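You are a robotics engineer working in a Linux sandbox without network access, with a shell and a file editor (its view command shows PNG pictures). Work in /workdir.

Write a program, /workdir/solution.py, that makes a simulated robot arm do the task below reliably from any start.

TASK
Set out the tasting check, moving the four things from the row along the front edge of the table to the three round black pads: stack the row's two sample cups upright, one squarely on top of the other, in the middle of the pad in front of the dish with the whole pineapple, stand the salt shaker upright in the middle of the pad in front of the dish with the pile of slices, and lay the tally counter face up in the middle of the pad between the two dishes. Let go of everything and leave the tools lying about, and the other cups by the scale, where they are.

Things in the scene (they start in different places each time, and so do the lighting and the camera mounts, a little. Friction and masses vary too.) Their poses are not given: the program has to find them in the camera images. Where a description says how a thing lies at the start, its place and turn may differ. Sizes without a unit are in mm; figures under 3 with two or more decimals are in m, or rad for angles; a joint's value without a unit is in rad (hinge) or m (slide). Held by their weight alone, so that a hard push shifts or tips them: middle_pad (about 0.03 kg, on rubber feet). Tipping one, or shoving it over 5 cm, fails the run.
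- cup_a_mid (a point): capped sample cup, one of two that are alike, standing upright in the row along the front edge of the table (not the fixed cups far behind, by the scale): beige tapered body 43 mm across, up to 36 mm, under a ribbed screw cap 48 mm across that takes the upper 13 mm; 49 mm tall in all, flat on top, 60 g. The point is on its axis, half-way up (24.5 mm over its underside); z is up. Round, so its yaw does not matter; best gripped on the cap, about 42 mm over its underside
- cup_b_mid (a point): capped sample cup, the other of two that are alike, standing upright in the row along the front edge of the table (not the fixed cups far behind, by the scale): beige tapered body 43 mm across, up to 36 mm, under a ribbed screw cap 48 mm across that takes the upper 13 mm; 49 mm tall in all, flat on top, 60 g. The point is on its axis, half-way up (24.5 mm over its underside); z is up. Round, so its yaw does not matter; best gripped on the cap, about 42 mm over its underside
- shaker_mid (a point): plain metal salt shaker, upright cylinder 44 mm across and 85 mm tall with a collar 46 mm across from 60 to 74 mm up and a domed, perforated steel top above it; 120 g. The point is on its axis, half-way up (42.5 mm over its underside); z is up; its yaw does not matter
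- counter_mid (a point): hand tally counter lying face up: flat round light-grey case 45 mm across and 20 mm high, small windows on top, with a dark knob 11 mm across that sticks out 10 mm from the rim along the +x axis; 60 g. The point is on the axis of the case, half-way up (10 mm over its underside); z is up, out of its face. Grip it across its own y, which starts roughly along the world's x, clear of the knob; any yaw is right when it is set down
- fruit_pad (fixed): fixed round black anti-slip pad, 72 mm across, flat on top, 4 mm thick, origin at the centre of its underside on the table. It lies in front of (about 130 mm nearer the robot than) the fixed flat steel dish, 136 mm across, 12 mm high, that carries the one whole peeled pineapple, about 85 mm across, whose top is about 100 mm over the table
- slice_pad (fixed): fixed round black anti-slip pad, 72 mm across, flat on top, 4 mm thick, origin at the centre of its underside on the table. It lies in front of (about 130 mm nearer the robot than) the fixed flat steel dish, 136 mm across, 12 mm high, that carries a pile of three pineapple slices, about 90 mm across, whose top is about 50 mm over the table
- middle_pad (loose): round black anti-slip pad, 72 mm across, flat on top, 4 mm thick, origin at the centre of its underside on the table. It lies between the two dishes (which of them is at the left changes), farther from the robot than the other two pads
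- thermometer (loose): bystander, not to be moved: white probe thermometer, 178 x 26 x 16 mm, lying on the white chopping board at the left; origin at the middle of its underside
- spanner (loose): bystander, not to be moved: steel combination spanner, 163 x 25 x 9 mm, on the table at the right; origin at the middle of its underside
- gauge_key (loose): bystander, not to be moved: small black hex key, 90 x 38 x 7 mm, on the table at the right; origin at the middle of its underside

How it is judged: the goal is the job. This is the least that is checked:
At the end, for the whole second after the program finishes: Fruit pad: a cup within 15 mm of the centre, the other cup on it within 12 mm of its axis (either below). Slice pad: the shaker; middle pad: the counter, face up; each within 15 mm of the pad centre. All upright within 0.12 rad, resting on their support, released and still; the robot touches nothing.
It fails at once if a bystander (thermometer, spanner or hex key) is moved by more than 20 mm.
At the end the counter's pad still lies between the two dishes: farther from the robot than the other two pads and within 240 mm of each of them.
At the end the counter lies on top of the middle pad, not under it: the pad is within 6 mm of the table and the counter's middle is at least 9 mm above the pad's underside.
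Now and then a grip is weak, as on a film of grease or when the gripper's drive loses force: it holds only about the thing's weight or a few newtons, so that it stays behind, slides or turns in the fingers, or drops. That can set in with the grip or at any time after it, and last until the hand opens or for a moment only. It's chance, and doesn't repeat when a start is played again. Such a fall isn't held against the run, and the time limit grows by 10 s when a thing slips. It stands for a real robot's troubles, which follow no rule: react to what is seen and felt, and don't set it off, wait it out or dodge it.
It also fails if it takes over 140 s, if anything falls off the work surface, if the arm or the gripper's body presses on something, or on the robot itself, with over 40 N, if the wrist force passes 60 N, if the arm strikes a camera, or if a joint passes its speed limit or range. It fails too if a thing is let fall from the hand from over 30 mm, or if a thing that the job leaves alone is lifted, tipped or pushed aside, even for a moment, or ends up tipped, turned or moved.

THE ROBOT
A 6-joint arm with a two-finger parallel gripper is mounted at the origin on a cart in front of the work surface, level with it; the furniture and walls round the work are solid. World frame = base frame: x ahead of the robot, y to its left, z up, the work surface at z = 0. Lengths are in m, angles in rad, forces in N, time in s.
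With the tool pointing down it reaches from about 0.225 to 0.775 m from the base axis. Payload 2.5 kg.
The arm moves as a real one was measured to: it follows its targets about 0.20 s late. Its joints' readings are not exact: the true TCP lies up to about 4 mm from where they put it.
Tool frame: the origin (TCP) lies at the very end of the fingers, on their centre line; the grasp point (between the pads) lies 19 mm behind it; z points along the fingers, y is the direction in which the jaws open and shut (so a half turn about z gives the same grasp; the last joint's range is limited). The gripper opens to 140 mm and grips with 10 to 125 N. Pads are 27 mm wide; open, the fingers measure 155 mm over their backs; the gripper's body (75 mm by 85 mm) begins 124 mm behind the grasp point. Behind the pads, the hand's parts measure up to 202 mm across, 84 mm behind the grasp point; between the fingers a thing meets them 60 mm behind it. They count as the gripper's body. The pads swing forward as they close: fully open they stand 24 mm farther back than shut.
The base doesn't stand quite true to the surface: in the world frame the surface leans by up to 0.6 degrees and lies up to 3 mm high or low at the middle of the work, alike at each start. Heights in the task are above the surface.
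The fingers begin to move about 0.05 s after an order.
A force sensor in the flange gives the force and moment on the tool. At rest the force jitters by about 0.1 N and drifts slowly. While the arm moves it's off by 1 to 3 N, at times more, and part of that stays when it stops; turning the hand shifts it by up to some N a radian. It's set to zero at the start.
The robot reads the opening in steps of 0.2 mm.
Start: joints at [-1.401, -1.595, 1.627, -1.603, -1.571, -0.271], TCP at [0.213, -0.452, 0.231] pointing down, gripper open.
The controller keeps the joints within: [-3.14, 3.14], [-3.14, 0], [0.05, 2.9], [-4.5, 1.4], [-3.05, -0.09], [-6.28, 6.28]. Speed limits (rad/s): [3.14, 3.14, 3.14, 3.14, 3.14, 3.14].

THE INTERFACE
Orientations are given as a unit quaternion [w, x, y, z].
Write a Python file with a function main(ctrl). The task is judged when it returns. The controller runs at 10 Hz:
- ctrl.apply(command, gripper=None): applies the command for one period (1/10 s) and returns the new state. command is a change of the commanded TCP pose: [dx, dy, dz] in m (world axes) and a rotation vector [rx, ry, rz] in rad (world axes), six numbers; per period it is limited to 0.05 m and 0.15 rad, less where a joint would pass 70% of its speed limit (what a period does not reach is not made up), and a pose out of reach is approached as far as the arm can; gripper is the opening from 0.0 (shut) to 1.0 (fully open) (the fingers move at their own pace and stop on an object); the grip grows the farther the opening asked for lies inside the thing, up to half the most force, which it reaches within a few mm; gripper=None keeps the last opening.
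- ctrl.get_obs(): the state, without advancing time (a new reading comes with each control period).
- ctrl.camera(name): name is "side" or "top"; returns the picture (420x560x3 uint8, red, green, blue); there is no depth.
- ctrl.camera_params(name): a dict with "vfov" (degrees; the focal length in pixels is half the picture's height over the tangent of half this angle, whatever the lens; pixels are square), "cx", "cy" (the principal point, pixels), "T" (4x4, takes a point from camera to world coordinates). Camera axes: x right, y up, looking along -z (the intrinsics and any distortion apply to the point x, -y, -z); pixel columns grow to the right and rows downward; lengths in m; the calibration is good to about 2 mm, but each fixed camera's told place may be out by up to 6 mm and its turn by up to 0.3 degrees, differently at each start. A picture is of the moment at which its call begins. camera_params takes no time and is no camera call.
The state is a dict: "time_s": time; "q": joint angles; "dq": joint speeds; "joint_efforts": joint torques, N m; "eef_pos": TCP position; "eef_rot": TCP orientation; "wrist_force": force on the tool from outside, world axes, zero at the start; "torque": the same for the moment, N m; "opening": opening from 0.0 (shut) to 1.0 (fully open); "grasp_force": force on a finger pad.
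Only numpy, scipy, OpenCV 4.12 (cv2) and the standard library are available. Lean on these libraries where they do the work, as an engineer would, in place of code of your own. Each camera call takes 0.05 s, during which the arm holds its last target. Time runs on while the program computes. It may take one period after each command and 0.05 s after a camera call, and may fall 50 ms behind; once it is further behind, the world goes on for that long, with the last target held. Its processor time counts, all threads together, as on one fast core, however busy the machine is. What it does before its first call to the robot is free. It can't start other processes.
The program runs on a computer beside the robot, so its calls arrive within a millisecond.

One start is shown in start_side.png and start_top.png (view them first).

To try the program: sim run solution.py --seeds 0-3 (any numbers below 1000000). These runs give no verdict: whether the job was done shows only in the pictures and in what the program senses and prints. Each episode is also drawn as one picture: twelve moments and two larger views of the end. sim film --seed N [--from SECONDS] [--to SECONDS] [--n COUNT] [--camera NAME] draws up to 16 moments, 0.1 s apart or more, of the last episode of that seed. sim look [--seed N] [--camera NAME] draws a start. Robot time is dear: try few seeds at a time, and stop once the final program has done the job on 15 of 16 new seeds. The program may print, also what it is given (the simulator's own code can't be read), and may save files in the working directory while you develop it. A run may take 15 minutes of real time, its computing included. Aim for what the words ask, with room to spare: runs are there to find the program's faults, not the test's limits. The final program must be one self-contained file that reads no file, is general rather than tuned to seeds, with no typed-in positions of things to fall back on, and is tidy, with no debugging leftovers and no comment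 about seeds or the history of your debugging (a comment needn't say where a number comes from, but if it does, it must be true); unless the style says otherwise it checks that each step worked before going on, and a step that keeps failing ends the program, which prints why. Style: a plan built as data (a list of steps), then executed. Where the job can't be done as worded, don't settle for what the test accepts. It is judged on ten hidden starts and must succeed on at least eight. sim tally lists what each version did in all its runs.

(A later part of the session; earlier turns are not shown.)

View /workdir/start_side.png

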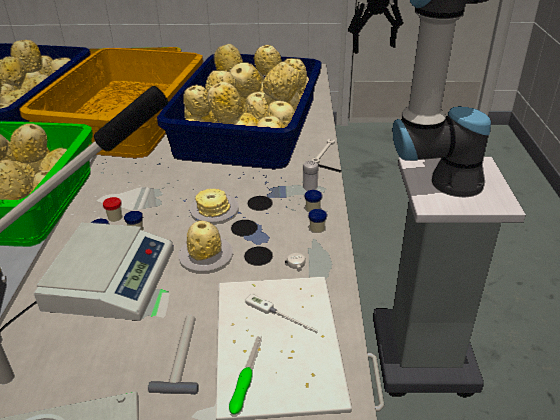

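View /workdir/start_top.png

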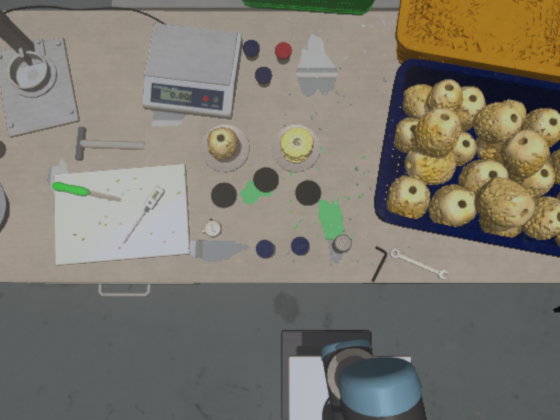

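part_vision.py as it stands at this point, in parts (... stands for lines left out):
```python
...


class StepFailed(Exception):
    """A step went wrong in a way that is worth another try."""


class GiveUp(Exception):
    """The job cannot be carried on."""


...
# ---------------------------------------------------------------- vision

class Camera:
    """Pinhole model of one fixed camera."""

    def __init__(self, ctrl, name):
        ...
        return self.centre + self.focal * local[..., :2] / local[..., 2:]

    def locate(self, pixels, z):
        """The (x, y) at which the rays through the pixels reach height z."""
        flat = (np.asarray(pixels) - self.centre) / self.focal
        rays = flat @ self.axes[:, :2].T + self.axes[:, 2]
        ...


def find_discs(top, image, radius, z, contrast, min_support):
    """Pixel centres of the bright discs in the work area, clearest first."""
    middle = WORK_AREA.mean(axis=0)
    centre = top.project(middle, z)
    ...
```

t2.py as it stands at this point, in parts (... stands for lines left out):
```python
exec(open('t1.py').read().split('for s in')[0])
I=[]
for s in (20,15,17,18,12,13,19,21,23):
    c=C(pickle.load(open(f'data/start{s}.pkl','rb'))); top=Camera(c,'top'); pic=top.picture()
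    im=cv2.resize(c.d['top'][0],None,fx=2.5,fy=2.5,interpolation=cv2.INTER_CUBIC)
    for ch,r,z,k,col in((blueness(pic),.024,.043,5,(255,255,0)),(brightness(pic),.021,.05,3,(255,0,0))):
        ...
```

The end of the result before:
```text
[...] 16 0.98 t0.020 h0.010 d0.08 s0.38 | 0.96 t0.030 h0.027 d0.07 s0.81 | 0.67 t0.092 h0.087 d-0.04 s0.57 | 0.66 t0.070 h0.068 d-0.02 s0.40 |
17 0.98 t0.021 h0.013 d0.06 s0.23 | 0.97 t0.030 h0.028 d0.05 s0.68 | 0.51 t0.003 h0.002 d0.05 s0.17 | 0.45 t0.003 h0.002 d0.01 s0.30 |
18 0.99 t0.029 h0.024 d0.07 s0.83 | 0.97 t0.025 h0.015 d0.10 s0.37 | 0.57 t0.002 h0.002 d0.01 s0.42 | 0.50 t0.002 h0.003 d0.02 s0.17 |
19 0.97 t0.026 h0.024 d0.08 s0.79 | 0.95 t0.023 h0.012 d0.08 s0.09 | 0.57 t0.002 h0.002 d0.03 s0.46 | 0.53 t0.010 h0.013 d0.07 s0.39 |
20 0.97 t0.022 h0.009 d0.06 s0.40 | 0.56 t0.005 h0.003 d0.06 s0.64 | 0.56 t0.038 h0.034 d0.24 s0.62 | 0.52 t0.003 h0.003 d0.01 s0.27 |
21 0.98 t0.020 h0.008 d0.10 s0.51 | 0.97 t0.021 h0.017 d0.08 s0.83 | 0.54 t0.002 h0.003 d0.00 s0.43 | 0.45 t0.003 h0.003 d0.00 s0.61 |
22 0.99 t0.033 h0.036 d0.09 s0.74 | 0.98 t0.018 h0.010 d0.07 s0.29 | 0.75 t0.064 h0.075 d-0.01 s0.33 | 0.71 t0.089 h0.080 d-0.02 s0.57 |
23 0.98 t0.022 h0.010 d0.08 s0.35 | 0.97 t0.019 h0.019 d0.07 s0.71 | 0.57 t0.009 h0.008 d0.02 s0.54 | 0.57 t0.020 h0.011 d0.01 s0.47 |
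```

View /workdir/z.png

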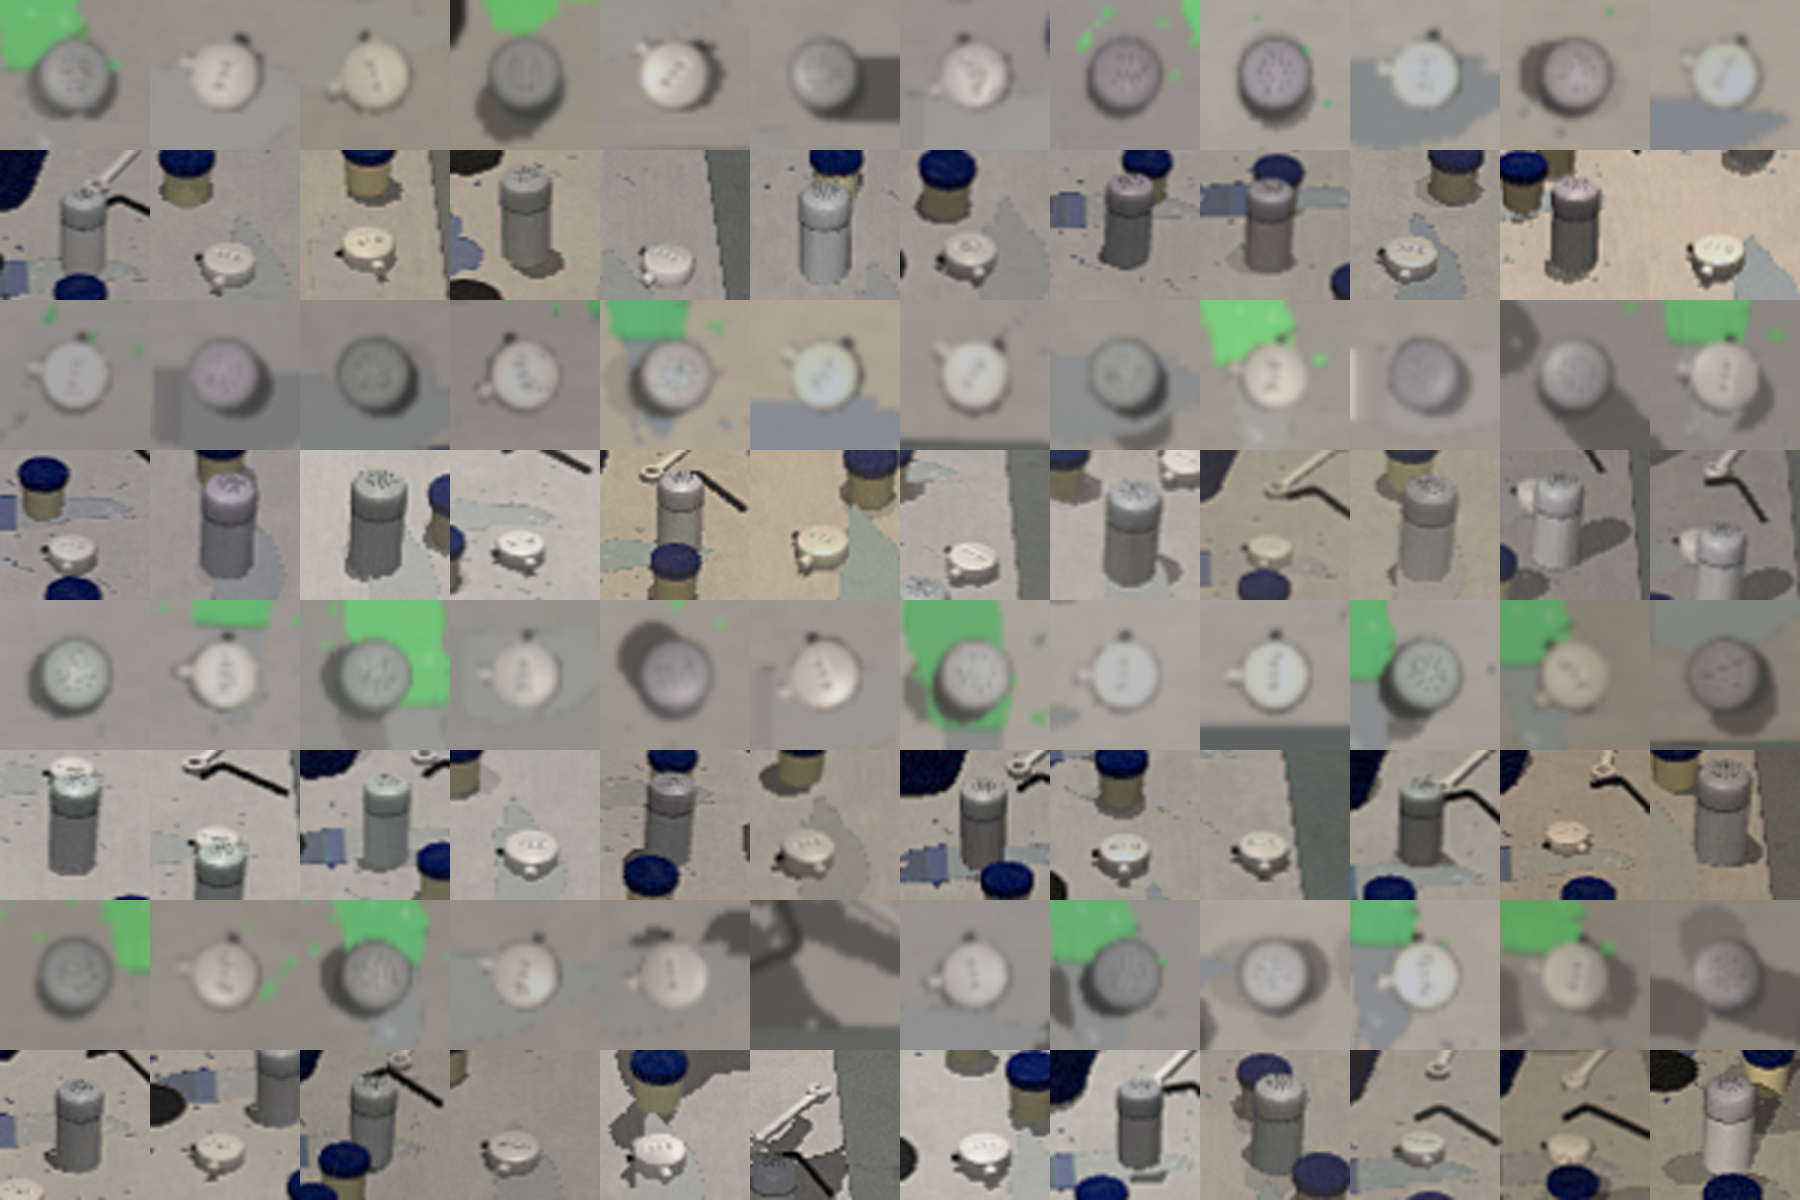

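```bash
cd /workdir; cat > solution.py <<'E'
"""Set out the tasting check: stacked cups, shaker and counter on their pads.

The top camera is first aligned with the robot on the fingertips.  A plan (a
list of Steps) is then built from what the cameras show, and executed.  Each
step is checked in fresh pictures; if it did not work, the rest is replanned.
Lengths are in m, angles in rad, forces in N.
"""
from collections import Counter
from dataclasses import dataclass, replace
from itertools import permutations

import cv2
import numpy as np
from scipy.ndimage import map_coordinates, maximum_filter
from scipy.optimize import least_squares
from scipy.spatial.transform import Rotation


@dataclass(frozen=True)
class Shape:
    radius: float
    height: float
    rim_z: float        # height of the circle that the top camera sees
    tcp_z: float        # height of the TCP over the underside when gripping
    pad: str            # where it belongs

    @property
    def lift(self):
        """Carrying height: if the thing slides out, the fingertips pass over it."""
        return self.height - self.tcp_z + 0.005


SHAPES = {
    "counter": Shape(0.0225, 0.020, 0.017, 0.001, "middle"),
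    "cup": Shape(0.024, 0.049, 0.043, 0.023, "fruit"),
    "shaker": Shape(0.023, 0.085, 0.076, 0.046, "slice"),
}
PAD_RADIUS, PAD_HEIGHT = 0.036, 0.004
STACK_Z = PAD_HEIGHT + SHAPES["cup"].height
DISH_RADIUS, DISH_HEIGHT, DISH_BEHIND_PAD = 0.068, 0.012, 0.130
FRUIT_RADIUS, PINEAPPLE_HEIGHT, SLICES_HEIGHT = 0.047, 0.105, 0.055
CRATE_HEIGHT = 0.165
WORK_AREA = np.array([[0.33, -0.15], [0.77, 0.48]])     # lower and upper (x, y)

PERIOD = 0.1
FULL_OPENING = 0.140
JAW_GAP = 0.014             # between each open finger and the thing
JAWS_ALONG_X = np.pi        # yaw of the jaw axis
TRAVEL_Z = 0.135            # TCP height that clears the things and the fruit
LOOK_POSES = [(0.27, -0.18, 0.22), (0.12, 0.36, 0.22), (0.05, -0.40, 0.22)]
TRAVEL_SPEED, CARRY_SPEED, TOUCH_SPEED = 0.35, 0.13, 0.003
GOOD_CLEARANCE = 0.015
TOLERANCE = 0.005           # how far from its mark a thing may end up
MAX_TRIES = 4


class StepFailed(Exception):
    """A step went wrong in a way that is worth another try."""


class GiveUp(Exception):
    """The job cannot be carried on."""


@dataclass(frozen=True, eq=False)
class Thing:
    kind: str
    xy: np.ndarray
    z: float = 0.0      # height of what it stands on
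    knob: float = 0.0   # direction of the counter's knob


@dataclass(frozen=True, eq=False)
class Scene:
    pads: dict              # "fruit", "slice", "middle" -> centre
    fixtures: np.ndarray    # rows of x, y, radius, height
    things: dict            # name -> Thing

    def seat(self, support):
        """Centre and height of the top of a pad or a thing."""
        if support in self.pads:
            return self.pads[support], PAD_HEIGHT
        below = self.things[support]
        return below.xy, below.z + SHAPES[below.kind].height

    def miss(self, name, support):
        """How far a thing is from standing in the middle of a support."""
        xy, z = self.seat(support)
        thing = self.things[name]
        return np.hypot(distance(thing.xy, xy), thing.z - z)

    def moved(self, name, xy, z):
        return replace(self, things={**self.things, name: replace(self.things[name], xy=xy, z=z)})

    def obstacles(self, without):
        rows = [[*t.xy, SHAPES[t.kind].radius, t.z + SHAPES[t.kind].height]
                for name, t in self.things.items() if name not in without]
        return np.vstack([self.fixtures, *rows])


@dataclass(frozen=True, eq=False)
class Step:
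    """Move the thing `name` onto `support`, a pad or another thing."""
    name: str
    support: str
    pick_yaw: float
    place_yaw: float
    via: np.ndarray     # corner of the carrying route
    carry_z: float      # height of the thing's underside on that route
    clearance: float    # least room round the hand when picking and placing


def unit(angle):
    return np.stack([np.cos(angle), np.sin(angle)], axis=-1)


def distance(a, b):
    return np.linalg.norm(np.subtract(a, b), axis=-1)


CIRCLE = unit(np.linspace(0, 2 * np.pi, 32, endpoint=False))


# ------------------------------------------------------------------ pictures

class Camera:
    """Pinhole model of one fixed camera."""

    def __init__(self, ctrl, name):
        self.ctrl, self.name = ctrl, name
        params = ctrl.camera_params(name)
        self.focal = len(self.picture()) / 2 / np.tan(np.radians(params["vfov"]) / 2)
        self.centre = np.array([params["cx"], params["cy"]])
        pose = np.array(params["T"], float)
        self.axes = pose[:3, :3] * [1, -1, -1]
        self.origin = pose[:3, 3]

    def picture(self):
        return self.ctrl.camera(self.name).astype(np.float32)

    def project(self, xy, z):
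        xy = np.asarray(xy, float)
        points = np.concatenate([xy, np.broadcast_to(z, xy.shape[:-1])[..., None]], axis=-1)
        local = (points - self.origin) @ self.axes
        return self.centre + self.focal * local[..., :2] / local[..., 2:]

    def locate(self, pixels, z):
        """The (x, y) at which the rays through the pixels reach height z."""
        flat = (np.asarray(pixels) - self.centre) / self.focal
        rays = flat @ self.axes[:, :2].T + self.axes[:, 2]
        return self.origin[:2] + rays[..., :2] * (z - self.origin[2]) / rays[..., 2:]

    def ring(self, xy, z, radius):
        """Pixels and outward normals of a level circle."""
        pixels = self.project(xy + radius * CIRCLE, z)
        along = np.roll(pixels, -1, axis=0) - np.roll(pixels, 1, axis=0)
        normals = along[:, ::-1] * [-1, 1]
        return pixels, normals / np.linalg.norm(normals, axis=1, keepdims=True)


def sample(image, pixels):
    return map_coordinates(image, [pixels[..., 1], pixels[..., 0]], order=1, mode="nearest")


def darkness(picture):
    return -np.maximum(picture[..., 1], picture[..., 2])


def lightness(picture):
    """Logarithmic, against shadows; without green, against the green stains."""
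    return np.log((picture[..., 0] + picture[..., 2]) / 2 + 10)


def blueness(picture):
    return (picture[..., 2] - picture[..., 1]) / (picture[..., 2] + 20)


def yellowness(picture):
    return (picture[..., 0] - picture[..., 2]) / (picture[..., 0] + 20)


def outline_support(image, pixels, normals, contrast, reach):
    """For each whole-pixel shift up to `reach` (columns, rows), the share of an
    outline that lies on an edge at which the image falls outward."""
    size = tuple(2 * int(r) + 1 for r in reach)
    slopes = [cv2.Sobel(image, cv2.CV_32F, *d, scale=1 / 8) for d in ((1, 0), (0, 1))]
    support = 0
    for pixel, normal in zip(pixels.tolist(), normals.tolist()):
        du, dv = (cv2.getRectSubPix(slope, size, pixel) for slope in slopes)
        fall = -(du * normal[0] + dv * normal[1])
        support = support + fall * np.abs(fall) / (du ** 2 + dv ** 2 + contrast ** 2)
    return support / len(pixels)


def best_shift(image, pixels, normals, contrast, reach):
    """The whole-pixel shift with the most support, and that support."""
    support = outline_support(image, pixels, normals, contrast, (reach, reach))
    _, best, _, where = cv2.minMaxLoc(support)
    return np.array(where, float) - reach, best


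def fine_shift(image, pixels, normals, may_grow):
    """The sub-pixel shift that lays an outline on the steepest fall near it."""
    model = np.c_[normals, np.ones(len(normals))] if may_grow else normals
    steps = np.linspace(-2, 2, 33)
    outward = normals[:, None]
    shift = np.zeros(2)
    for _ in range(2):
        rays = (pixels + shift)[:, None] + steps[:, None] * outward
        fall = sample(image, rays - 0.6 * outward) - sample(image, rays + 0.6 * outward)
        weight = np.maximum(fall - 0.7 * fall.max(axis=1, keepdims=True), 0) + 1e-9
        offsets = weight @ steps / weight.sum(axis=1)
        fit = least_squares(lambda p: model @ p - offsets, np.zeros(model.shape[1]),
                            loss="cauchy", f_scale=0.3)
        shift += fit.x[:2]
    return shift


def find_discs(top, image, radii, z, contrast, min_support):
    """Pixel centres of the bright discs in the work area, clearest first."""
    middle = WORK_AREA.mean(axis=0)
    centre = top.project(middle, z)
    reach = np.abs(top.project(WORK_AREA, z) - centre).max(axis=0).astype(int)
    support = np.max([outline_support(image, *top.ring(middle, z, radius), contrast, reach)
                      for radius in radii], axis=0)
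    rows, cols = np.nonzero((support == maximum_filter(support, 13)) & (support > min_support))
    peaks = (centre - reach + np.c_[cols, rows])[np.argsort(-support[rows, cols])]
    return [peak + fine_shift(image, *top.ring(top.locate(peak, z), z, np.mean(radii)), may_grow=True)
            for peak in peaks]


# ---------------------------------------------------------------- perception

class Eyes:
    """Turns the two cameras' pictures into a Scene."""

    def __init__(self, ctrl):
        self.top, self.side = Camera(ctrl, "top"), Camera(ctrl, "side")

    def plain_spot(self, z):
        """A place at height z behind which the top camera sees bare, light table."""
        grid = np.mgrid[0.47:0.57:0.01, 0.05:0.30:0.01].reshape(2, -1).T
        darkest_near = cv2.erode(lightness(self.top.picture()), np.ones((25, 25)))
        return grid[np.argmax(sample(darkest_near, self.top.project(grid - [0.01, 0], z)))]

    def align_top(self, tcp, rotation):
        """Shift the top camera's model until it sees the shut fingertips at the TCP."""
        half_width, half_thickness = 0.0135, 0.0075
        upper = half_thickness * np.sign(rotation.as_matrix()[2, 1])
        end = [([x, upper, 0], [0, 0, 1]) for x in np.linspace(-0.008, 0.008, 8)]
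        flanks = [([side * half_width, 0, -back], [side, 0, 0])
                  for side in (-1, 1) for back in np.linspace(0.006, 0.026, 6)]
        points, outward = (rotation.apply(part) for part in zip(*end, *flanks))
        points += tcp
        beyond = points + 0.001 * outward
        pixels = self.top.project(points[:, :2], points[:, 2])
        normals = self.top.project(beyond[:, :2], beyond[:, 2]) - pixels
        normals /= np.linalg.norm(normals, axis=1, keepdims=True)

        image = darkness(self.top.picture())
        shift, support = best_shift(image, pixels, normals, contrast=20, reach=8)
        if support < 0.45:
            raise StepFailed("the fingertips were not seen")
        shift += fine_shift(image, pixels + shift, normals, may_grow=False)
        seen = self.top.locate(self.top.project(tcp[:2], tcp[2]) + shift, tcp[2])
        self.top.origin[:2] += tcp[:2] - seen

    def survey(self, known):
        """The scene as it is now; `known` is how it is expected to be, if at all."""
        above, beside = self.top.picture(), self.side.picture()
        if known:
            pads, fixtures = self._follow_middle_pad(above, known.pads), known.fixtures
        else:
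            pads, fixtures = self._find_fixtures(above, beside)
        things = {**self._find_metal(above, pads, fixtures, known),
                  **self._find_cups(above, beside, pads, known)}
        return Scene(pads, fixtures, things)

    def _find_fixtures(self, above, beside):
        discs = find_discs(self.top, darkness(above), [PAD_RADIUS], PAD_HEIGHT, 8, 0.7)
        if len(discs) < 3:
            raise StepFailed("the three pads were not all seen")
        right, middle, left = sorted(self.top.locate(discs[:3], PAD_HEIGHT), key=lambda xy: xy[1])

        # The pads also bring the side camera into line with the top one.
        rings = [self.side.ring(xy, PAD_HEIGHT, PAD_RADIUS) for xy in (right, middle, left)]
        self.side.centre += best_shift(darkness(beside), *map(np.vstack, zip(*rings)), 15, 10)[0]

        _, _, stats, centroids = cv2.connectedComponentsWithStats(np.uint8(yellowness(above) > 0.22))
        blobs = self.top.locate(centroids[stats[:, cv2.CC_STAT_AREA] > 300], SLICES_HEIGHT)
        found = []
        for pad in (right, left):
            gaps = distance(blobs, pad + [DISH_BEHIND_PAD, 0])
            if gaps.min() > 0.11:
                raise StepFailed("no fruit was seen behind a pad")
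            fruit = blobs[gaps.argmin()]
            crown = self.side.project(np.tile(fruit, (8, 1)), np.linspace(0.088, 0.104, 8))
            found.append((sample(yellowness(beside), crown).mean(), pad, fruit))
        (_, slice_pad, slices), (_, fruit_pad, pineapple) = sorted(found, key=lambda f: f[0])

        fixtures = [[*pineapple, FRUIT_RADIUS, PINEAPPLE_HEIGHT], [*pineapple, DISH_RADIUS, DISH_HEIGHT],
                    [*slices, FRUIT_RADIUS, SLICES_HEIGHT], [*slices, DISH_RADIUS, DISH_HEIGHT]]
        fixtures += [[*xy, 0.005, CRATE_HEIGHT] for xy in self._find_crate_rim(above)]
        return {"fruit": fruit_pad, "slice": slice_pad, "middle": middle}, np.array(fixtures)

    def _find_crate_rim(self, above):
        """Points along the edge of the big blue crate, where it borders the work area."""
        contours, _ = cv2.findContours(np.uint8(blueness(above) > 0.12),
                                       cv2.RETR_EXTERNAL, cv2.CHAIN_APPROX_NONE)
        rim = self.top.locate(max(contours, key=len)[::6, 0], CRATE_HEIGHT)
        return rim[np.all((rim > WORK_AREA[0]) & (rim < WORK_AREA[1]), axis=1)]

    def _follow_middle_pad(self, above, pads):
        discs = find_discs(self.top, darkness(above), [PAD_RADIUS], PAD_HEIGHT, 8, 0.55)
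        near = [xy for xy in (self.top.locate(d, PAD_HEIGHT) for d in discs)
                if distance(xy, pads["middle"]) < 0.05]
        return {**pads, "middle": near[0]} if near else pads

    def _thing_at(self, kind, pixel, pads):
        rim_z = SHAPES[kind].rim_z
        xy = self.top.locate(pixel, rim_z + PAD_HEIGHT)
        if min(distance(xy, pad) for pad in pads.values()) < PAD_RADIUS:
            return Thing(kind, xy, PAD_HEIGHT)
        return Thing(kind, self.top.locate(pixel, rim_z))

    def _find_metal(self, above, pads, fixtures, known):
        """The counter and the shaker: two grey discs, of which the counter is lighter."""
        image = lightness(above)
        discs = [d for d in find_discs(self.top, image, [0.0195, 0.022], 0.05, 0.008, 0.84)
                 if distance(fixtures[:, :2], self.top.locate(d, 0.05)).min() > FRUIT_RADIUS
                 and np.median(sample(yellowness(above), d + 6 * CIRCLE)) < 0.22]
        if len(discs) < 2:
            raise StepFailed("the shaker and the counter were not both seen upright")

        def likelihood(pair):
            if known:
                return -sum(distance(self._thing_at(kind, disc, pads).xy, known.things[kind].xy)
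                            for kind, disc in zip(("counter", "shaker"), pair))
            light, dark = (np.median(sample(image, d + 4 * CIRCLE)) + self._find_knob(image, d)[1]
                           for d in pair)
            return light - dark

        counter, shaker = max(permutations(discs if known else discs[:2], 2), key=likelihood)
        knob = self._find_knob(image, counter)[0]
        return {"counter": replace(self._thing_at("counter", counter, pads), knob=knob),
                "shaker": self._thing_at("shaker", shaker, pads)}

    def _find_knob(self, image, disc):
        """Direction of a light knob with a dark lever a quarter turn clockwise
        from it, and how clearly the two stand out."""
        angles = np.radians(np.arange(0, 360, 3))
        centre = self.top.locate(disc, 0.010)

        def standing_out(radius, turn):
            on, before, after = (sample(image, self.top.project(centre + radius * unit(angles + turn + a), 0.010))
                                 for a in (0, -0.42, 0.42))
            return on - np.maximum(before, after), np.minimum(before, after) - on

        knob, lever = standing_out(0.029, 0)[0], standing_out(0.026, -np.pi / 2)[1]
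        score = knob + 0.3 * lever
        return angles[score.argmax()], score.max()

    def _find_cups(self, above, beside, pads, known):
        image = blueness(above)
        cup = SHAPES["cup"]
        discs = [d for d in find_discs(self.top, image, [cup.radius], cup.rim_z, 0.03, 0.7)
                 if np.median(sample(image, d + 4 * CIRCLE)) > 0.15]
        names = ("cup_a", "cup_b")
        if len(discs) >= 2:
            cups = [self._thing_at("cup", d, pads) for d in discs[:2]]
            if known:
                cups = min(permutations(cups), key=lambda pair: sum(
                    distance(seen.xy, known.things[name].xy) for name, seen in zip(names, pair)))
            return dict(zip(names, cups))
        if known and discs:
            lower, upper = sorted(names, key=lambda name: known.things[name].z)
            xy = self.top.locate(discs[0], STACK_Z + cup.rim_z)
            if distance(xy, known.things[lower].xy) < cup.radius and self._shows_stack(beside, xy):
                return {lower: known.things[lower], upper: Thing("cup", xy, STACK_Z)}
        raise StepFailed("the two cups were not both seen upright")

    def _shows_stack(self, beside, xy):
        """Whether the side camera sees blue cap, beige body and blue cap, one over the other."""
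        cup = SHAPES["cup"]
        toward = self.side.origin[:2] - xy
        front = xy + 0.9 * cup.radius * toward / np.linalg.norm(toward)
        heights = STACK_Z + np.array([-0.006, 0.018, cup.height])
        blue = sample(cv2.blur(blueness(beside), (5, 3)), self.side.project(np.tile(front, (3, 1)), heights))
        return (blue > 0.12).tolist() == [True, False, True]


# ------------------------------------------------------------------ planning

def open_width(shape):
    return 2 * (shape.radius + JAW_GAP)


def hand_boxes(width):
    """The hand as rows of half length along the jaw axis, half width, and
    height of the underside over the TCP: pads, brackets, knuckles, body."""
    half = width / 2
    return [(half + 0.008, 0.014, 0.0), (half + 0.015, 0.014, 0.033),
            (half + 0.033, 0.020, 0.060), (0.070, 0.040, 0.135)]


def clearance(boxes, xy, z, yaw, obstacles):
    """Least gap between the boxes and the obstacles, for arrays of hand poses."""
    offset = obstacles[:, :2] - np.asarray(xy)[..., None, :]
    along = np.abs(np.sum(offset * unit(yaw)[..., None, :], axis=-1))
    across = np.abs(np.sum(offset * unit(yaw + np.pi / 2)[..., None, :], axis=-1))
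    gaps = []
    for half_length, half_width, underside in boxes:
        beside = np.hypot(np.maximum(along - half_length, 0), np.maximum(across - half_width, 0))
        gaps.append(np.maximum(beside - obstacles[:, 2], z + underside - obstacles[:, 3]).min(axis=-1))
    return np.min(gaps, axis=0)


def plan_route(shape, start, goal, yaws, floor, obstacles):
    """Corner and height of a short, low route that passes round the obstacles."""
    held = (shape.radius, shape.radius, -shape.tcp_z - shape.lift / 2)
    boxes = hand_boxes(2 * shape.radius) + [held]
    corners = (start + goal) / 2 + np.mgrid[-4:5, -4:5].reshape(2, -1).T * 0.03
    corners = corners[corners[:, 0] >= min(start[0], goal[0]) - 0.04]
    corners = corners[np.argsort(distance(corners, start) + distance(corners, goal))]
    low = floor + shape.lift
    for carry_z in (low, low + SHAPES["cup"].height):
        needed = None
        for corner in corners:
            path, shares = along_route([start, corner, goal], np.linspace(0, 1, 30))
            gaps = clearance(boxes, path, carry_z + shape.tcp_z, np.interp(shares, [0, 1], yaws), obstacles)
            needed = needed or min(GOOD_CLEARANCE, 0.9 * gaps[0], 0.9 * gaps[-1])
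            if gaps.min() >= needed:
                return corner, carry_z
    return (start + goal) / 2, PINEAPPLE_HEIGHT + shape.lift


def along_route(points, shares):
    """The points at given shares of a polyline's length, and those shares."""
    points = np.array(points, float)
    marks = np.r_[0, np.cumsum(distance(points[1:], points[:-1]) + 1e-9)]
    return np.transpose([np.interp(shares * marks[-1], marks, axis) for axis in points.T]), shares


def plan_step(scene, name, support):
    thing = scene.things[name]
    shape = SHAPES[thing.kind]
    goal, goal_z = scene.seat(support)
    obstacles = scene.obstacles(without=(name, support))
    boxes = hand_boxes(open_width(shape))
    yaws = JAWS_ALONG_X + np.radians(np.arange(-90, 91, 5))

    pick_room = clearance(boxes, thing.xy, thing.z + shape.tcp_z, yaws, scene.obstacles(without=(name,)))
    place_room = clearance(boxes, goal, goal_z + shape.tcp_z, yaws, obstacles)
    if thing.kind == "counter":
        off_square = np.abs(np.cos(yaws - thing.knob))
        pick_room = np.where(off_square < 0.35, pick_room, -1)
        awkward = 0.02 * off_square
    else:
        awkward = 0.002 * np.abs(yaws - JAWS_ALONG_X)
    merit = (np.minimum(pick_room, 0.025) - awkward)[:, None] + np.minimum(place_room, 0.025) \
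        - 0.004 * np.abs(yaws[:, None] - yaws)
    pick, place = np.unravel_index(merit.argmax(), merit.shape)

    via, carry_z = plan_route(shape, thing.xy, goal, yaws[[pick, place]], max(thing.z, PAD_HEIGHT), obstacles)
    return Step(name, support, yaws[pick], yaws[place], via, carry_z, min(pick_room[pick], place_room[place]))


def open_jobs(scene):
    """The (thing, support) pairs that remain to be done and could come next."""
    jobs = [("counter", "middle")]
    lower, upper = sorted(("cup_a", "cup_b"), key=lambda name: scene.miss(name, "fruit"))
    if scene.miss(lower, "fruit") <= TOLERANCE:
        jobs.append((upper, lower))
    else:
        jobs += [(lower, "fruit"), (upper, "fruit")]
    jobs.append(("shaker", "slice"))
    return [job for job in jobs if scene.miss(*job) > TOLERANCE]


def make_plan(scene):
    """The steps that finish the job.  Things are taken in the order of
    open_jobs, but one that is hemmed in waits for its neighbours to go."""
    plan = []
    while jobs := open_jobs(scene):
        step = max((plan_step(scene, *job) for job in jobs), key=lambda s: min(s.clearance, GOOD_CLEARANCE))
        plan.append(step)
        scene = scene.moved(step.name, *scene.seat(step.support))
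    return plan


# -------------------------------------------------------------------- motion

def pointing_down(yaw):
    """Tool orientation with the fingers down and the jaw axis at the given yaw."""
    return Rotation.from_euler("xz", [np.pi, yaw + np.pi / 2])


def finger_setback(width):
    """How far behind the TCP the fingertips stand: they swing on an arc."""
    return 0.024 * (width / FULL_OPENING) ** 2.3


class Arm:
    """Smooth moves of the TCP and the fingers."""

    def __init__(self, ctrl):
        self.ctrl = ctrl
        self.obs = ctrl.get_obs()
        self.target = np.array(self.obs["eef_pos"])
        self.rotation = Rotation.from_quat(np.roll(self.obs["eef_rot"], -1))
        self.held_width = None

    @property
    def width(self):
        return self.obs["opening"] * FULL_OPENING

    def tick(self, position=None, rotation=None, width=None):
        """Command a pose and an opening for one period; notice a lost thing."""
        position = self.target if position is None else np.array(position, float)
        rotation = self.rotation if rotation is None else rotation
        command = np.r_[position - self.target, (rotation * self.rotation.inv()).as_rotvec()]
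        self.obs = self.ctrl.apply(command, None if width is None else width / FULL_OPENING)
        self.target, self.rotation = position, rotation
        if self.held_width and self.width < self.held_width - 0.006:
            self.held_width = None
            raise StepFailed("it slipped out of the fingers")

    def follow(self, points, rotation=None, speed=TRAVEL_SPEED, width=None):
        """Move through the points, starting and stopping gently."""
        points = np.array([self.target, *points])
        start = self.rotation
        turn = np.zeros(3) if rotation is None else (rotation * start.inv()).as_rotvec()
        length = distance(points[1:], points[:-1]).sum()
        cruise = max(length / speed, np.linalg.norm(turn) / 1.1) / PERIOD
        paces = np.convolve(np.ones(int(cruise) + 1), np.ones(4))
        for position, share in zip(*along_route(points, np.cumsum(paces) / paces.sum())):
            self.tick(position, Rotation.from_rotvec(share * turn) * start, width)

    def swing(self, position, rotation, width=None):
        """Move in an arc round the base, keeping clear of it."""
        ends = [(np.hypot(x, y), np.arctan2(y, x), z) for x, y, z in (self.target, position)]
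        radius, bearing, z = np.linspace(*ends, 20).T
        self.follow(np.c_[radius[:, None] * unit(bearing), z], rotation, width=width)

    def go_to_height(self, z, speed=TRAVEL_SPEED):
        self.follow([[*self.target[:2], z]], speed=speed)

    def settle(self, within=0.0005):
        for _ in range(15):
            if distance(self.obs["eef_pos"], self.target) < within:
                return
            self.tick()
        self.target = np.array(self.obs["eef_pos"])
        raise StepFailed("the arm did not reach its target")

    def lower_until_touch(self, stages, force):
        """Descend through (height, speed) stages until the hand is pushed up by
        `force`, then stop there.  Returns whether that happened."""
        readings = [self.obs["wrist_force"][2]]
        for z, speed in stages:
            while self.target[2] > z + 1e-6:
                self.tick([*self.target[:2], max(z, self.target[2] - speed * PERIOD)])
                if self.obs["wrist_force"][2] - np.median(readings[-12:]) > force:
                    self.tick([*self.target[:2], self.obs["eef_pos"][2] + 0.0002])
                    return True
                readings.append(self.obs["wrist_force"][2])
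        return False

    def move_fingers(self, width, speed):
        """Move the fingers at a limited speed and wait until they are still."""
        count = int(abs(width - self.width) / (speed * PERIOD)) + 1
        for step in np.linspace(self.width, width, count + 1)[1:]:
            self.tick(width=step)
        for _ in range(10):
            before = self.width
            self.tick()
            if abs(self.width - before) < 0.0003:
                break

    def ease_grip(self):
        """Grip lightly, so that a thing slides in the fingers before it presses hard."""
        self.held_width = None
        for _ in range(3):
            self.tick(width=self.width - 0.001)


# ----------------------------------------------------------------- execution

class Job:
    def __init__(self, ctrl):
        self.arm, self.eyes = Arm(ctrl), Eyes(ctrl)
        self.scene = None

    def run(self):
        self.calibrate()
        self.look()
        tries = Counter()
        while plan := make_plan(self.scene):
            print("plan:", ", ".join(f"{step.name} on {step.support}" for step in plan))
            for step in plan:
                tries[step.name] += 1
                try:
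                    self.execute(step)
                except StepFailed as trouble:
                    print(f"{step.name}: {trouble}")
                    if tries[step.name] >= MAX_TRIES:
                        raise GiveUp(f"{step.name} could not be placed in {MAX_TRIES} tries") from None
                    break

    def calibrate(self):
        """Show the top camera the shut fingertips, tilted out from under the wrist."""
        tilted = Rotation.from_rotvec([0, -0.6, 0]) * pointing_down(JAWS_ALONG_X)
        spot = self.eyes.plain_spot(TRAVEL_Z)
        self.arm.swing(LOOK_POSES[0], pointing_down(JAWS_ALONG_X), width=0.0)
        for offset in ([0, 0], [0.03, 0.03], [0.03, -0.03]):
            self.arm.swing([*(spot + offset), TRAVEL_Z], tilted)
            try:
                self.arm.settle(0.0003)
                return self.eyes.align_top(self.arm.obs["eef_pos"], tilted)
            except StepFailed as trouble:
                print(f"calibration: {trouble}")
        raise GiveUp("the top camera could not be aligned with the robot")

    def look(self):
        """Survey the table, from further poses if the arm's shadow hides something."""
        if self.arm.target[2] < TRAVEL_Z:
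            self.arm.go_to_height(TRAVEL_Z + 0.015)
        for pose in LOOK_POSES:
            self.arm.swing(pose, pointing_down(JAWS_ALONG_X))
            self.arm.tick()
            try:
                self.scene = self.eyes.survey(self.scene)
                return
            except StepFailed as trouble:
                print(f"looking: {trouble}")
        raise GiveUp("something is out of sight or has fallen over")

    def execute(self, step):
        """Carry out one step and check the result; the scene is fresh afterwards."""
        thing = self.scene.things[step.name]
        shape = SHAPES[thing.kind]
        if step.clearance < 0.002:
            raise GiveUp(f"there is no room for the fingers to move {step.name}")
        try:
            grip_z = self.pick(thing, step.pick_yaw)
            self.carry(step, grip_z)
            self.set_down(step, grip_z)
        finally:
            self.arm.move_fingers(open_width(shape), speed=0.08)
            self.scene = self.scene.moved(step.name, self.arm.target[:2], self.arm.target[2] - shape.tcp_z)
            self.look()
        miss = self.scene.miss(step.name, step.support)
        if miss > TOLERANCE:
            raise StepFailed(f"it is {miss * 1000:.0f} mm from the middle of {step.support}")
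        print(f"{step.name} is on {step.support}, {miss * 1000:.1f} mm from the middle")

    def pick(self, thing, yaw):
        """Grip a thing; returns the TCP's height over its underside."""
        arm, shape = self.arm, SHAPES[thing.kind]
        width = open_width(shape)
        arm.swing([*thing.xy, TRAVEL_Z + thing.z / 2], pointing_down(yaw), width)
        arm.settle(0.004)
        arm.go_to_height(thing.z + shape.height + 0.005, speed=0.2)
        if thing.kind == "counter":
            self.feel_for_table(thing, width)
        elif arm.lower_until_touch([(thing.z + shape.tcp_z, 0.04)], force=8):
            raise StepFailed("the fingers met something on the way down")
        arm.settle()
        arm.move_fingers(2 * shape.radius - 0.010, speed=0.06)
        if abs(arm.width - 2 * shape.radius) > 0.005:
            raise StepFailed(f"the fingers closed to {arm.width * 1000:.0f} mm")
        arm.held_width = arm.width
        return arm.target[2] - thing.z

    def feel_for_table(self, thing, width):
        """Bring the open fingers down beside a low thing until they touch the
        table, then rise just enough for them to close without scraping."""
        arm = self.arm
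        setback = finger_setback(width)
        arm.go_to_height(0.011 - setback, speed=0.06)
        arm.settle()
        if not arm.lower_until_touch([(-0.011 - setback, TOUCH_SPEED)], force=3):
            raise StepFailed("the fingers did not find the table")
        near_pad = min(distance(thing.xy, pad) for pad in self.scene.pads.values()) < PAD_RADIUS + width / 2
        arm.go_to_height(arm.target[2] + setback + SHAPES[thing.kind].tcp_z + near_pad * PAD_HEIGHT)

    def carry(self, step, grip_z):
        """Carry low along the route, rising beside a tall support to get over it."""
        arm = self.arm
        shape = SHAPES[self.scene.things[step.name].kind]
        goal, goal_z = self.scene.seat(step.support)
        low, high = grip_z + step.carry_z, grip_z + max(step.carry_z, goal_z + shape.lift)
        route, _ = along_route([arm.target[:2], step.via, goal], np.linspace(0, 1, 60))
        rotation = pointing_down(step.place_yaw)
        arm.go_to_height(low, speed=0.08)
        if high > low:
            outside = np.logical_and.accumulate(distance(route, goal) > 2 * shape.radius + 0.025)
            if outside.any():
                arm.follow([[*xy, low] for xy in route[outside]], rotation, CARRY_SPEED)
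            arm.go_to_height(high, speed=CARRY_SPEED)
            route = [goal]
        arm.follow([[*xy, high] for xy in route], rotation, CARRY_SPEED)

    def set_down(self, step, grip_z):
        """Lower the thing until its support is felt.  It may have slid down in the fingers."""
        arm = self.arm
        shape = SHAPES[self.scene.things[step.name].kind]
        expected = self.scene.seat(step.support)[1] + grip_z
        arm.go_to_height(expected + shape.lift, speed=CARRY_SPEED)
        arm.settle(0.001)
        arm.ease_grip()
        arm.lower_until_touch([(expected + 0.005, 0.015), (expected - 0.007, 0.005)], force=3)
        arm.tick()


def main(ctrl):
    try:
        Job(ctrl).run()
        print("done: the tasting check is set out")
    except GiveUp as reason:
        print(f"stopped: {reason}")
E
cat > t5.py <<'E'
import sys,pickle,time,numpy as np,glob
from solution import *
np.set_printoptions(precision=3,suppress=True,linewidth=200)
class C:
    def __init__(s,d): s.d=d
    def camera(s,n): return s.d[n][0]
    def camera_params(s,n): return s.d[n+'_p']
I=[]
for s in range(len(glob.glob('data/start*'))):
    c=C(pickle.load(open(f'data/start{s}.pkl','rb'))); e=Eyes(c); t=time.time(); c0=e.side.centre.copy()
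    try: sc=e.survey(None)
    except StepFailed as x: print(s,x); continue
    t1=time.time(); pl=make_plan(sc); t2=time.time()
    im=lightness(e.top.picture())
    ks=[e._find_knob(im,e.top.project(sc.things[k].xy,SHAPES[k].rim_z))[1] for k in('counter','shaker')]
    print(s,'%.2f %.2f'%(t1-t,t2-t1),e.side.centre-c0,np.array(ks),'knob %d'%np.degrees(sc.things['counter'].knob),len(sc.fixtures),[(p.name,round(np.degrees(p.pick_yaw-np.pi)),round(np.degrees(p.place_yaw-np.pi)),round(p.carry_z*1e3),round(p.clearance*1e3)) for p in pl])
    v=cv2.resize(c.d['top'][0],None,fx=2,fy=2,interpolation=cv2.INTER_CUBIC); P=lambda xy,z:tuple(((e.top.project(xy,z)+.5)*2).astype(int).tolist())
    for k,xy in sc.pads.items(): cv2.putText(v,k[0],P(xy,0),0,.6,(255,255,255),2)
    for f in sc.fixtures: cv2.circle(v,P(f[:2],f[3]),2,(255,0,255),-1)
    for p in pl:
        t=sc.things[p.name]; g=sc.pads[SHAPES[t.kind].pad]
        cv2.polylines(v,[np.array([P(t.xy,0),P(p.via,0),P(g,0)])],False,(255,0,0),1)
        cv2.line(v,P(t.xy-.04*unit(p.pick_yaw),.02),P(t.xy+.04*unit(p.pick_yaw),.02),(255,255,0),1)
    I.append(v[210:590,370:810])
I+=[I[0]*0]*(-len(I)%12)
for j in range(0,len(I),12): cv2.imwrite(f'z{j//12}.png',np.vstack([np.hstack(I[j+k:j+k+4]) for k in(0,4,8)])[...,::-1])
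E
python3 t5.py
```

View /workdir/z0.png

View /workdir/z1.png

```text
0 0.14 0.06 [2. 3.] [0.226 0.26 ] knob 69 55 [('counter', -20, -20, 28, 28), ('shaker', 0, 0, 48, 27), ('cup_a', -20, -20, 35, 11), ('cup_b', 0, 0, 35, 27)]
1 0.08 0.07 [-1. -2.] [0.247 0.054] knob 105 58 [('counter', 15, 15, 77, 39), ('cup_b', 0, 20, 35, 21), ('cup_a', -10, -10, 35, 27), ('shaker', 0, 0, 48, 28)]
2 0.05 0.08 [-1.  3.] [0.222 0.029] knob 48 54 [('counter', -60, 15, 77, 23), ('cup_b', 50, 50, 35, 26), ('cup_a', 0, 0, 35, 29), ('shaker', 0, 0, 48, 28)]
3 0.06 0.10 [ 0. -1.] [0.202 0.02 ] knob 108 55 [('counter', 20, 20, 77, 32), ('cup_a', 40, 40, 35, 27), ('cup_b', 10, 10, 35, 27), ('shaker', 0, 0, 48, 28)]
4 0.06 0.06 [-3.  1.] [0.247 0.028] knob 78 56 [('cup_a', 65, 65, 35, 25), ('cup_b', 5, 5, 35, 25), ('shaker', 0, 0, 48, 28), ('counter', -10, 15, 28, 12)]
5 0.05 0.07 [-1.  1.] [0.154 0.026] knob 66 55 [('counter', -25, -25, 28, 30), ('cup_b', -15, -40, 35, 27), ('shaker', 0, 0, 48, 28), ('cup_a', 60, 60, 35, 12)]
6 0.05 0.01 [0. 1.] [0.223 0.022] knob 81 55 [('counter', -10, 20, 28, 20), ('cup_a', -15, -50, 35, 28), ('cup_b', 10, 10, 35, 25), ('shaker', 0, 0, 48, 28)]
7 0.10 0.08 [0. 0.] [0.268 0.015] knob 108 54 [('cup_a', -55, -55, 35, 25), ('cup_b', -15, -15, 35, 27), ('counter', 15, 10, 28, 25), ('shaker', 30, 30, 48, 28)]
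8 0.05 0.04 [ 1. -3.] [0.243 0.063] knob 57 54 [('counter', -35, -35, 28, 33), ('cup_a', -40, -45, 35, 26), ('cup_b', 0, 0, 35, 27), ('shaker', 0, 0, 48, 28)]
9 0.06 0.07 [1. 4.] [0.305 0.025] knob 51 55 [('counter', -40, -20, 28, 28), ('cup_a', -45, -45, 35, 27), ('cup_b', 0, 0, 35, 28), ('shaker', 25, 25, 48, 27)]
10 0.05 0.01 [0. 2.] [0.168 0.015] knob 312 54 [('counter', 40, 15, 28, 26), ('cup_a', 45, 45, 35, 25), ('cup_b', 0, 0, 35, 27), ('shaker', 0, 0, 48, 28)]
11 0.06 0.08 [-7. -1.] [0.265 0.091] knob 75 57 [('counter', -5, -5, 28, 24), ('cup_a', 5, 25, 35, 25), ('cup_b', 0, 0, 35, 29), ('shaker', 0, 0, 48, 28)]
12 0.05 0.02 [-1. -1.] [0.239 0.019] knob 87 54 [('counter', -5, -5, 28, 43), ('cup_b', -65, -65, 35, 27), ('cup_a', 0, 0, 35, 27), ('shaker', 0, 0, 48, 28)]
13 0.06 0.05 [ 3. -1.] [0.243 0.212] knob 87 55 [('counter', -5, -5, 28, 59), ('cup_b', 50, 50, 35, 27), ('cup_a', 0, 0, 35, 28), ('shaker', 0, 0, 48, 28)]
14 0.06 0.03 [-3. -1.] [0.281 0.118] knob 111 57 [('counter', 20, 20, 28, 35), ('cup_a', -45, -45, 35, 27), ('cup_b', 0, 0, 35, 28), ('shaker', 0, 0, 48, 28)]
15 0.06 0.03 [1. 0.] [0.187 0.004] knob 90 55 [('counter', 0, 5, 28, 24), ('cup_b', 45, 45, 35, 27), ('cup_a', 15, 15, 35, 26), ('shaker', 0, 0, 48, 28)]
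16 0.06 0.04 [-3.  0.] [0.314 0.014] knob 87 54 [('counter', -5, -5, 28, 35), ('cup_a', 25, 25, 35, 28), ('cup_b', 0, 0, 35, 31), ('shaker', 35, 35, 48, 25)]
17 0.06 0.02 [-1. -3.] [0.163 0.024] knob 126 57 [('counter', 35, 20, 28, 26), ('cup_a', -30, -40, 35, 25), ('cup_b', 0, 0, 35, 29), ('shaker', 0, 0, 48, 28)]
18 0.05 0.02 [0. 1.] [0.213 0.025] knob 78 55 [('counter', -10, -10, 28, 29), ('cup_b', 15, 15, 35, 25), ('cup_a', 0, 0, 35, 31), ('shaker', 0, 0, 48, 28)]
19 0.06 0.07 [-2. -1.] [0.195 0.063] knob 72 56 [('counter', -20, -20, 28, 53), ('cup_a', -45, -45, 35, 16), ('cup_b', 0, 0, 35, 27), ('shaker', 0, 0, 48, 28)]
20 the shaker and the counter were not both seen upright
21 0.05 0.05 [5. 0.] [0.212 0.127] knob 102 53 [('counter', 5, -5, 28, 26), ('cup_a', 30, 30, 35, 26), ('cup_b', 0, 0, 35, 31), ('shaker', 0, 0, 48, 26)]
22 0.05 0.04 [1. 1.] [0.333 0.061] knob 105 54 [('counter', 15, 15, 28, 25), ('cup_b', 55, 60, 35, 26), ('cup_a', 0, 0, 35, 28), ('shaker', 0, 0, 48, 28)]
23 0.06 0.08 [0. 1.] [0.228 0.178] knob 81 54 [('counter', 10, 0, 28, 25), ('cup_a', 40, 40, 35, 27), ('cup_b', 0, 0, 84, 29), ('shaker', 0, 0, 48, 28)]
```

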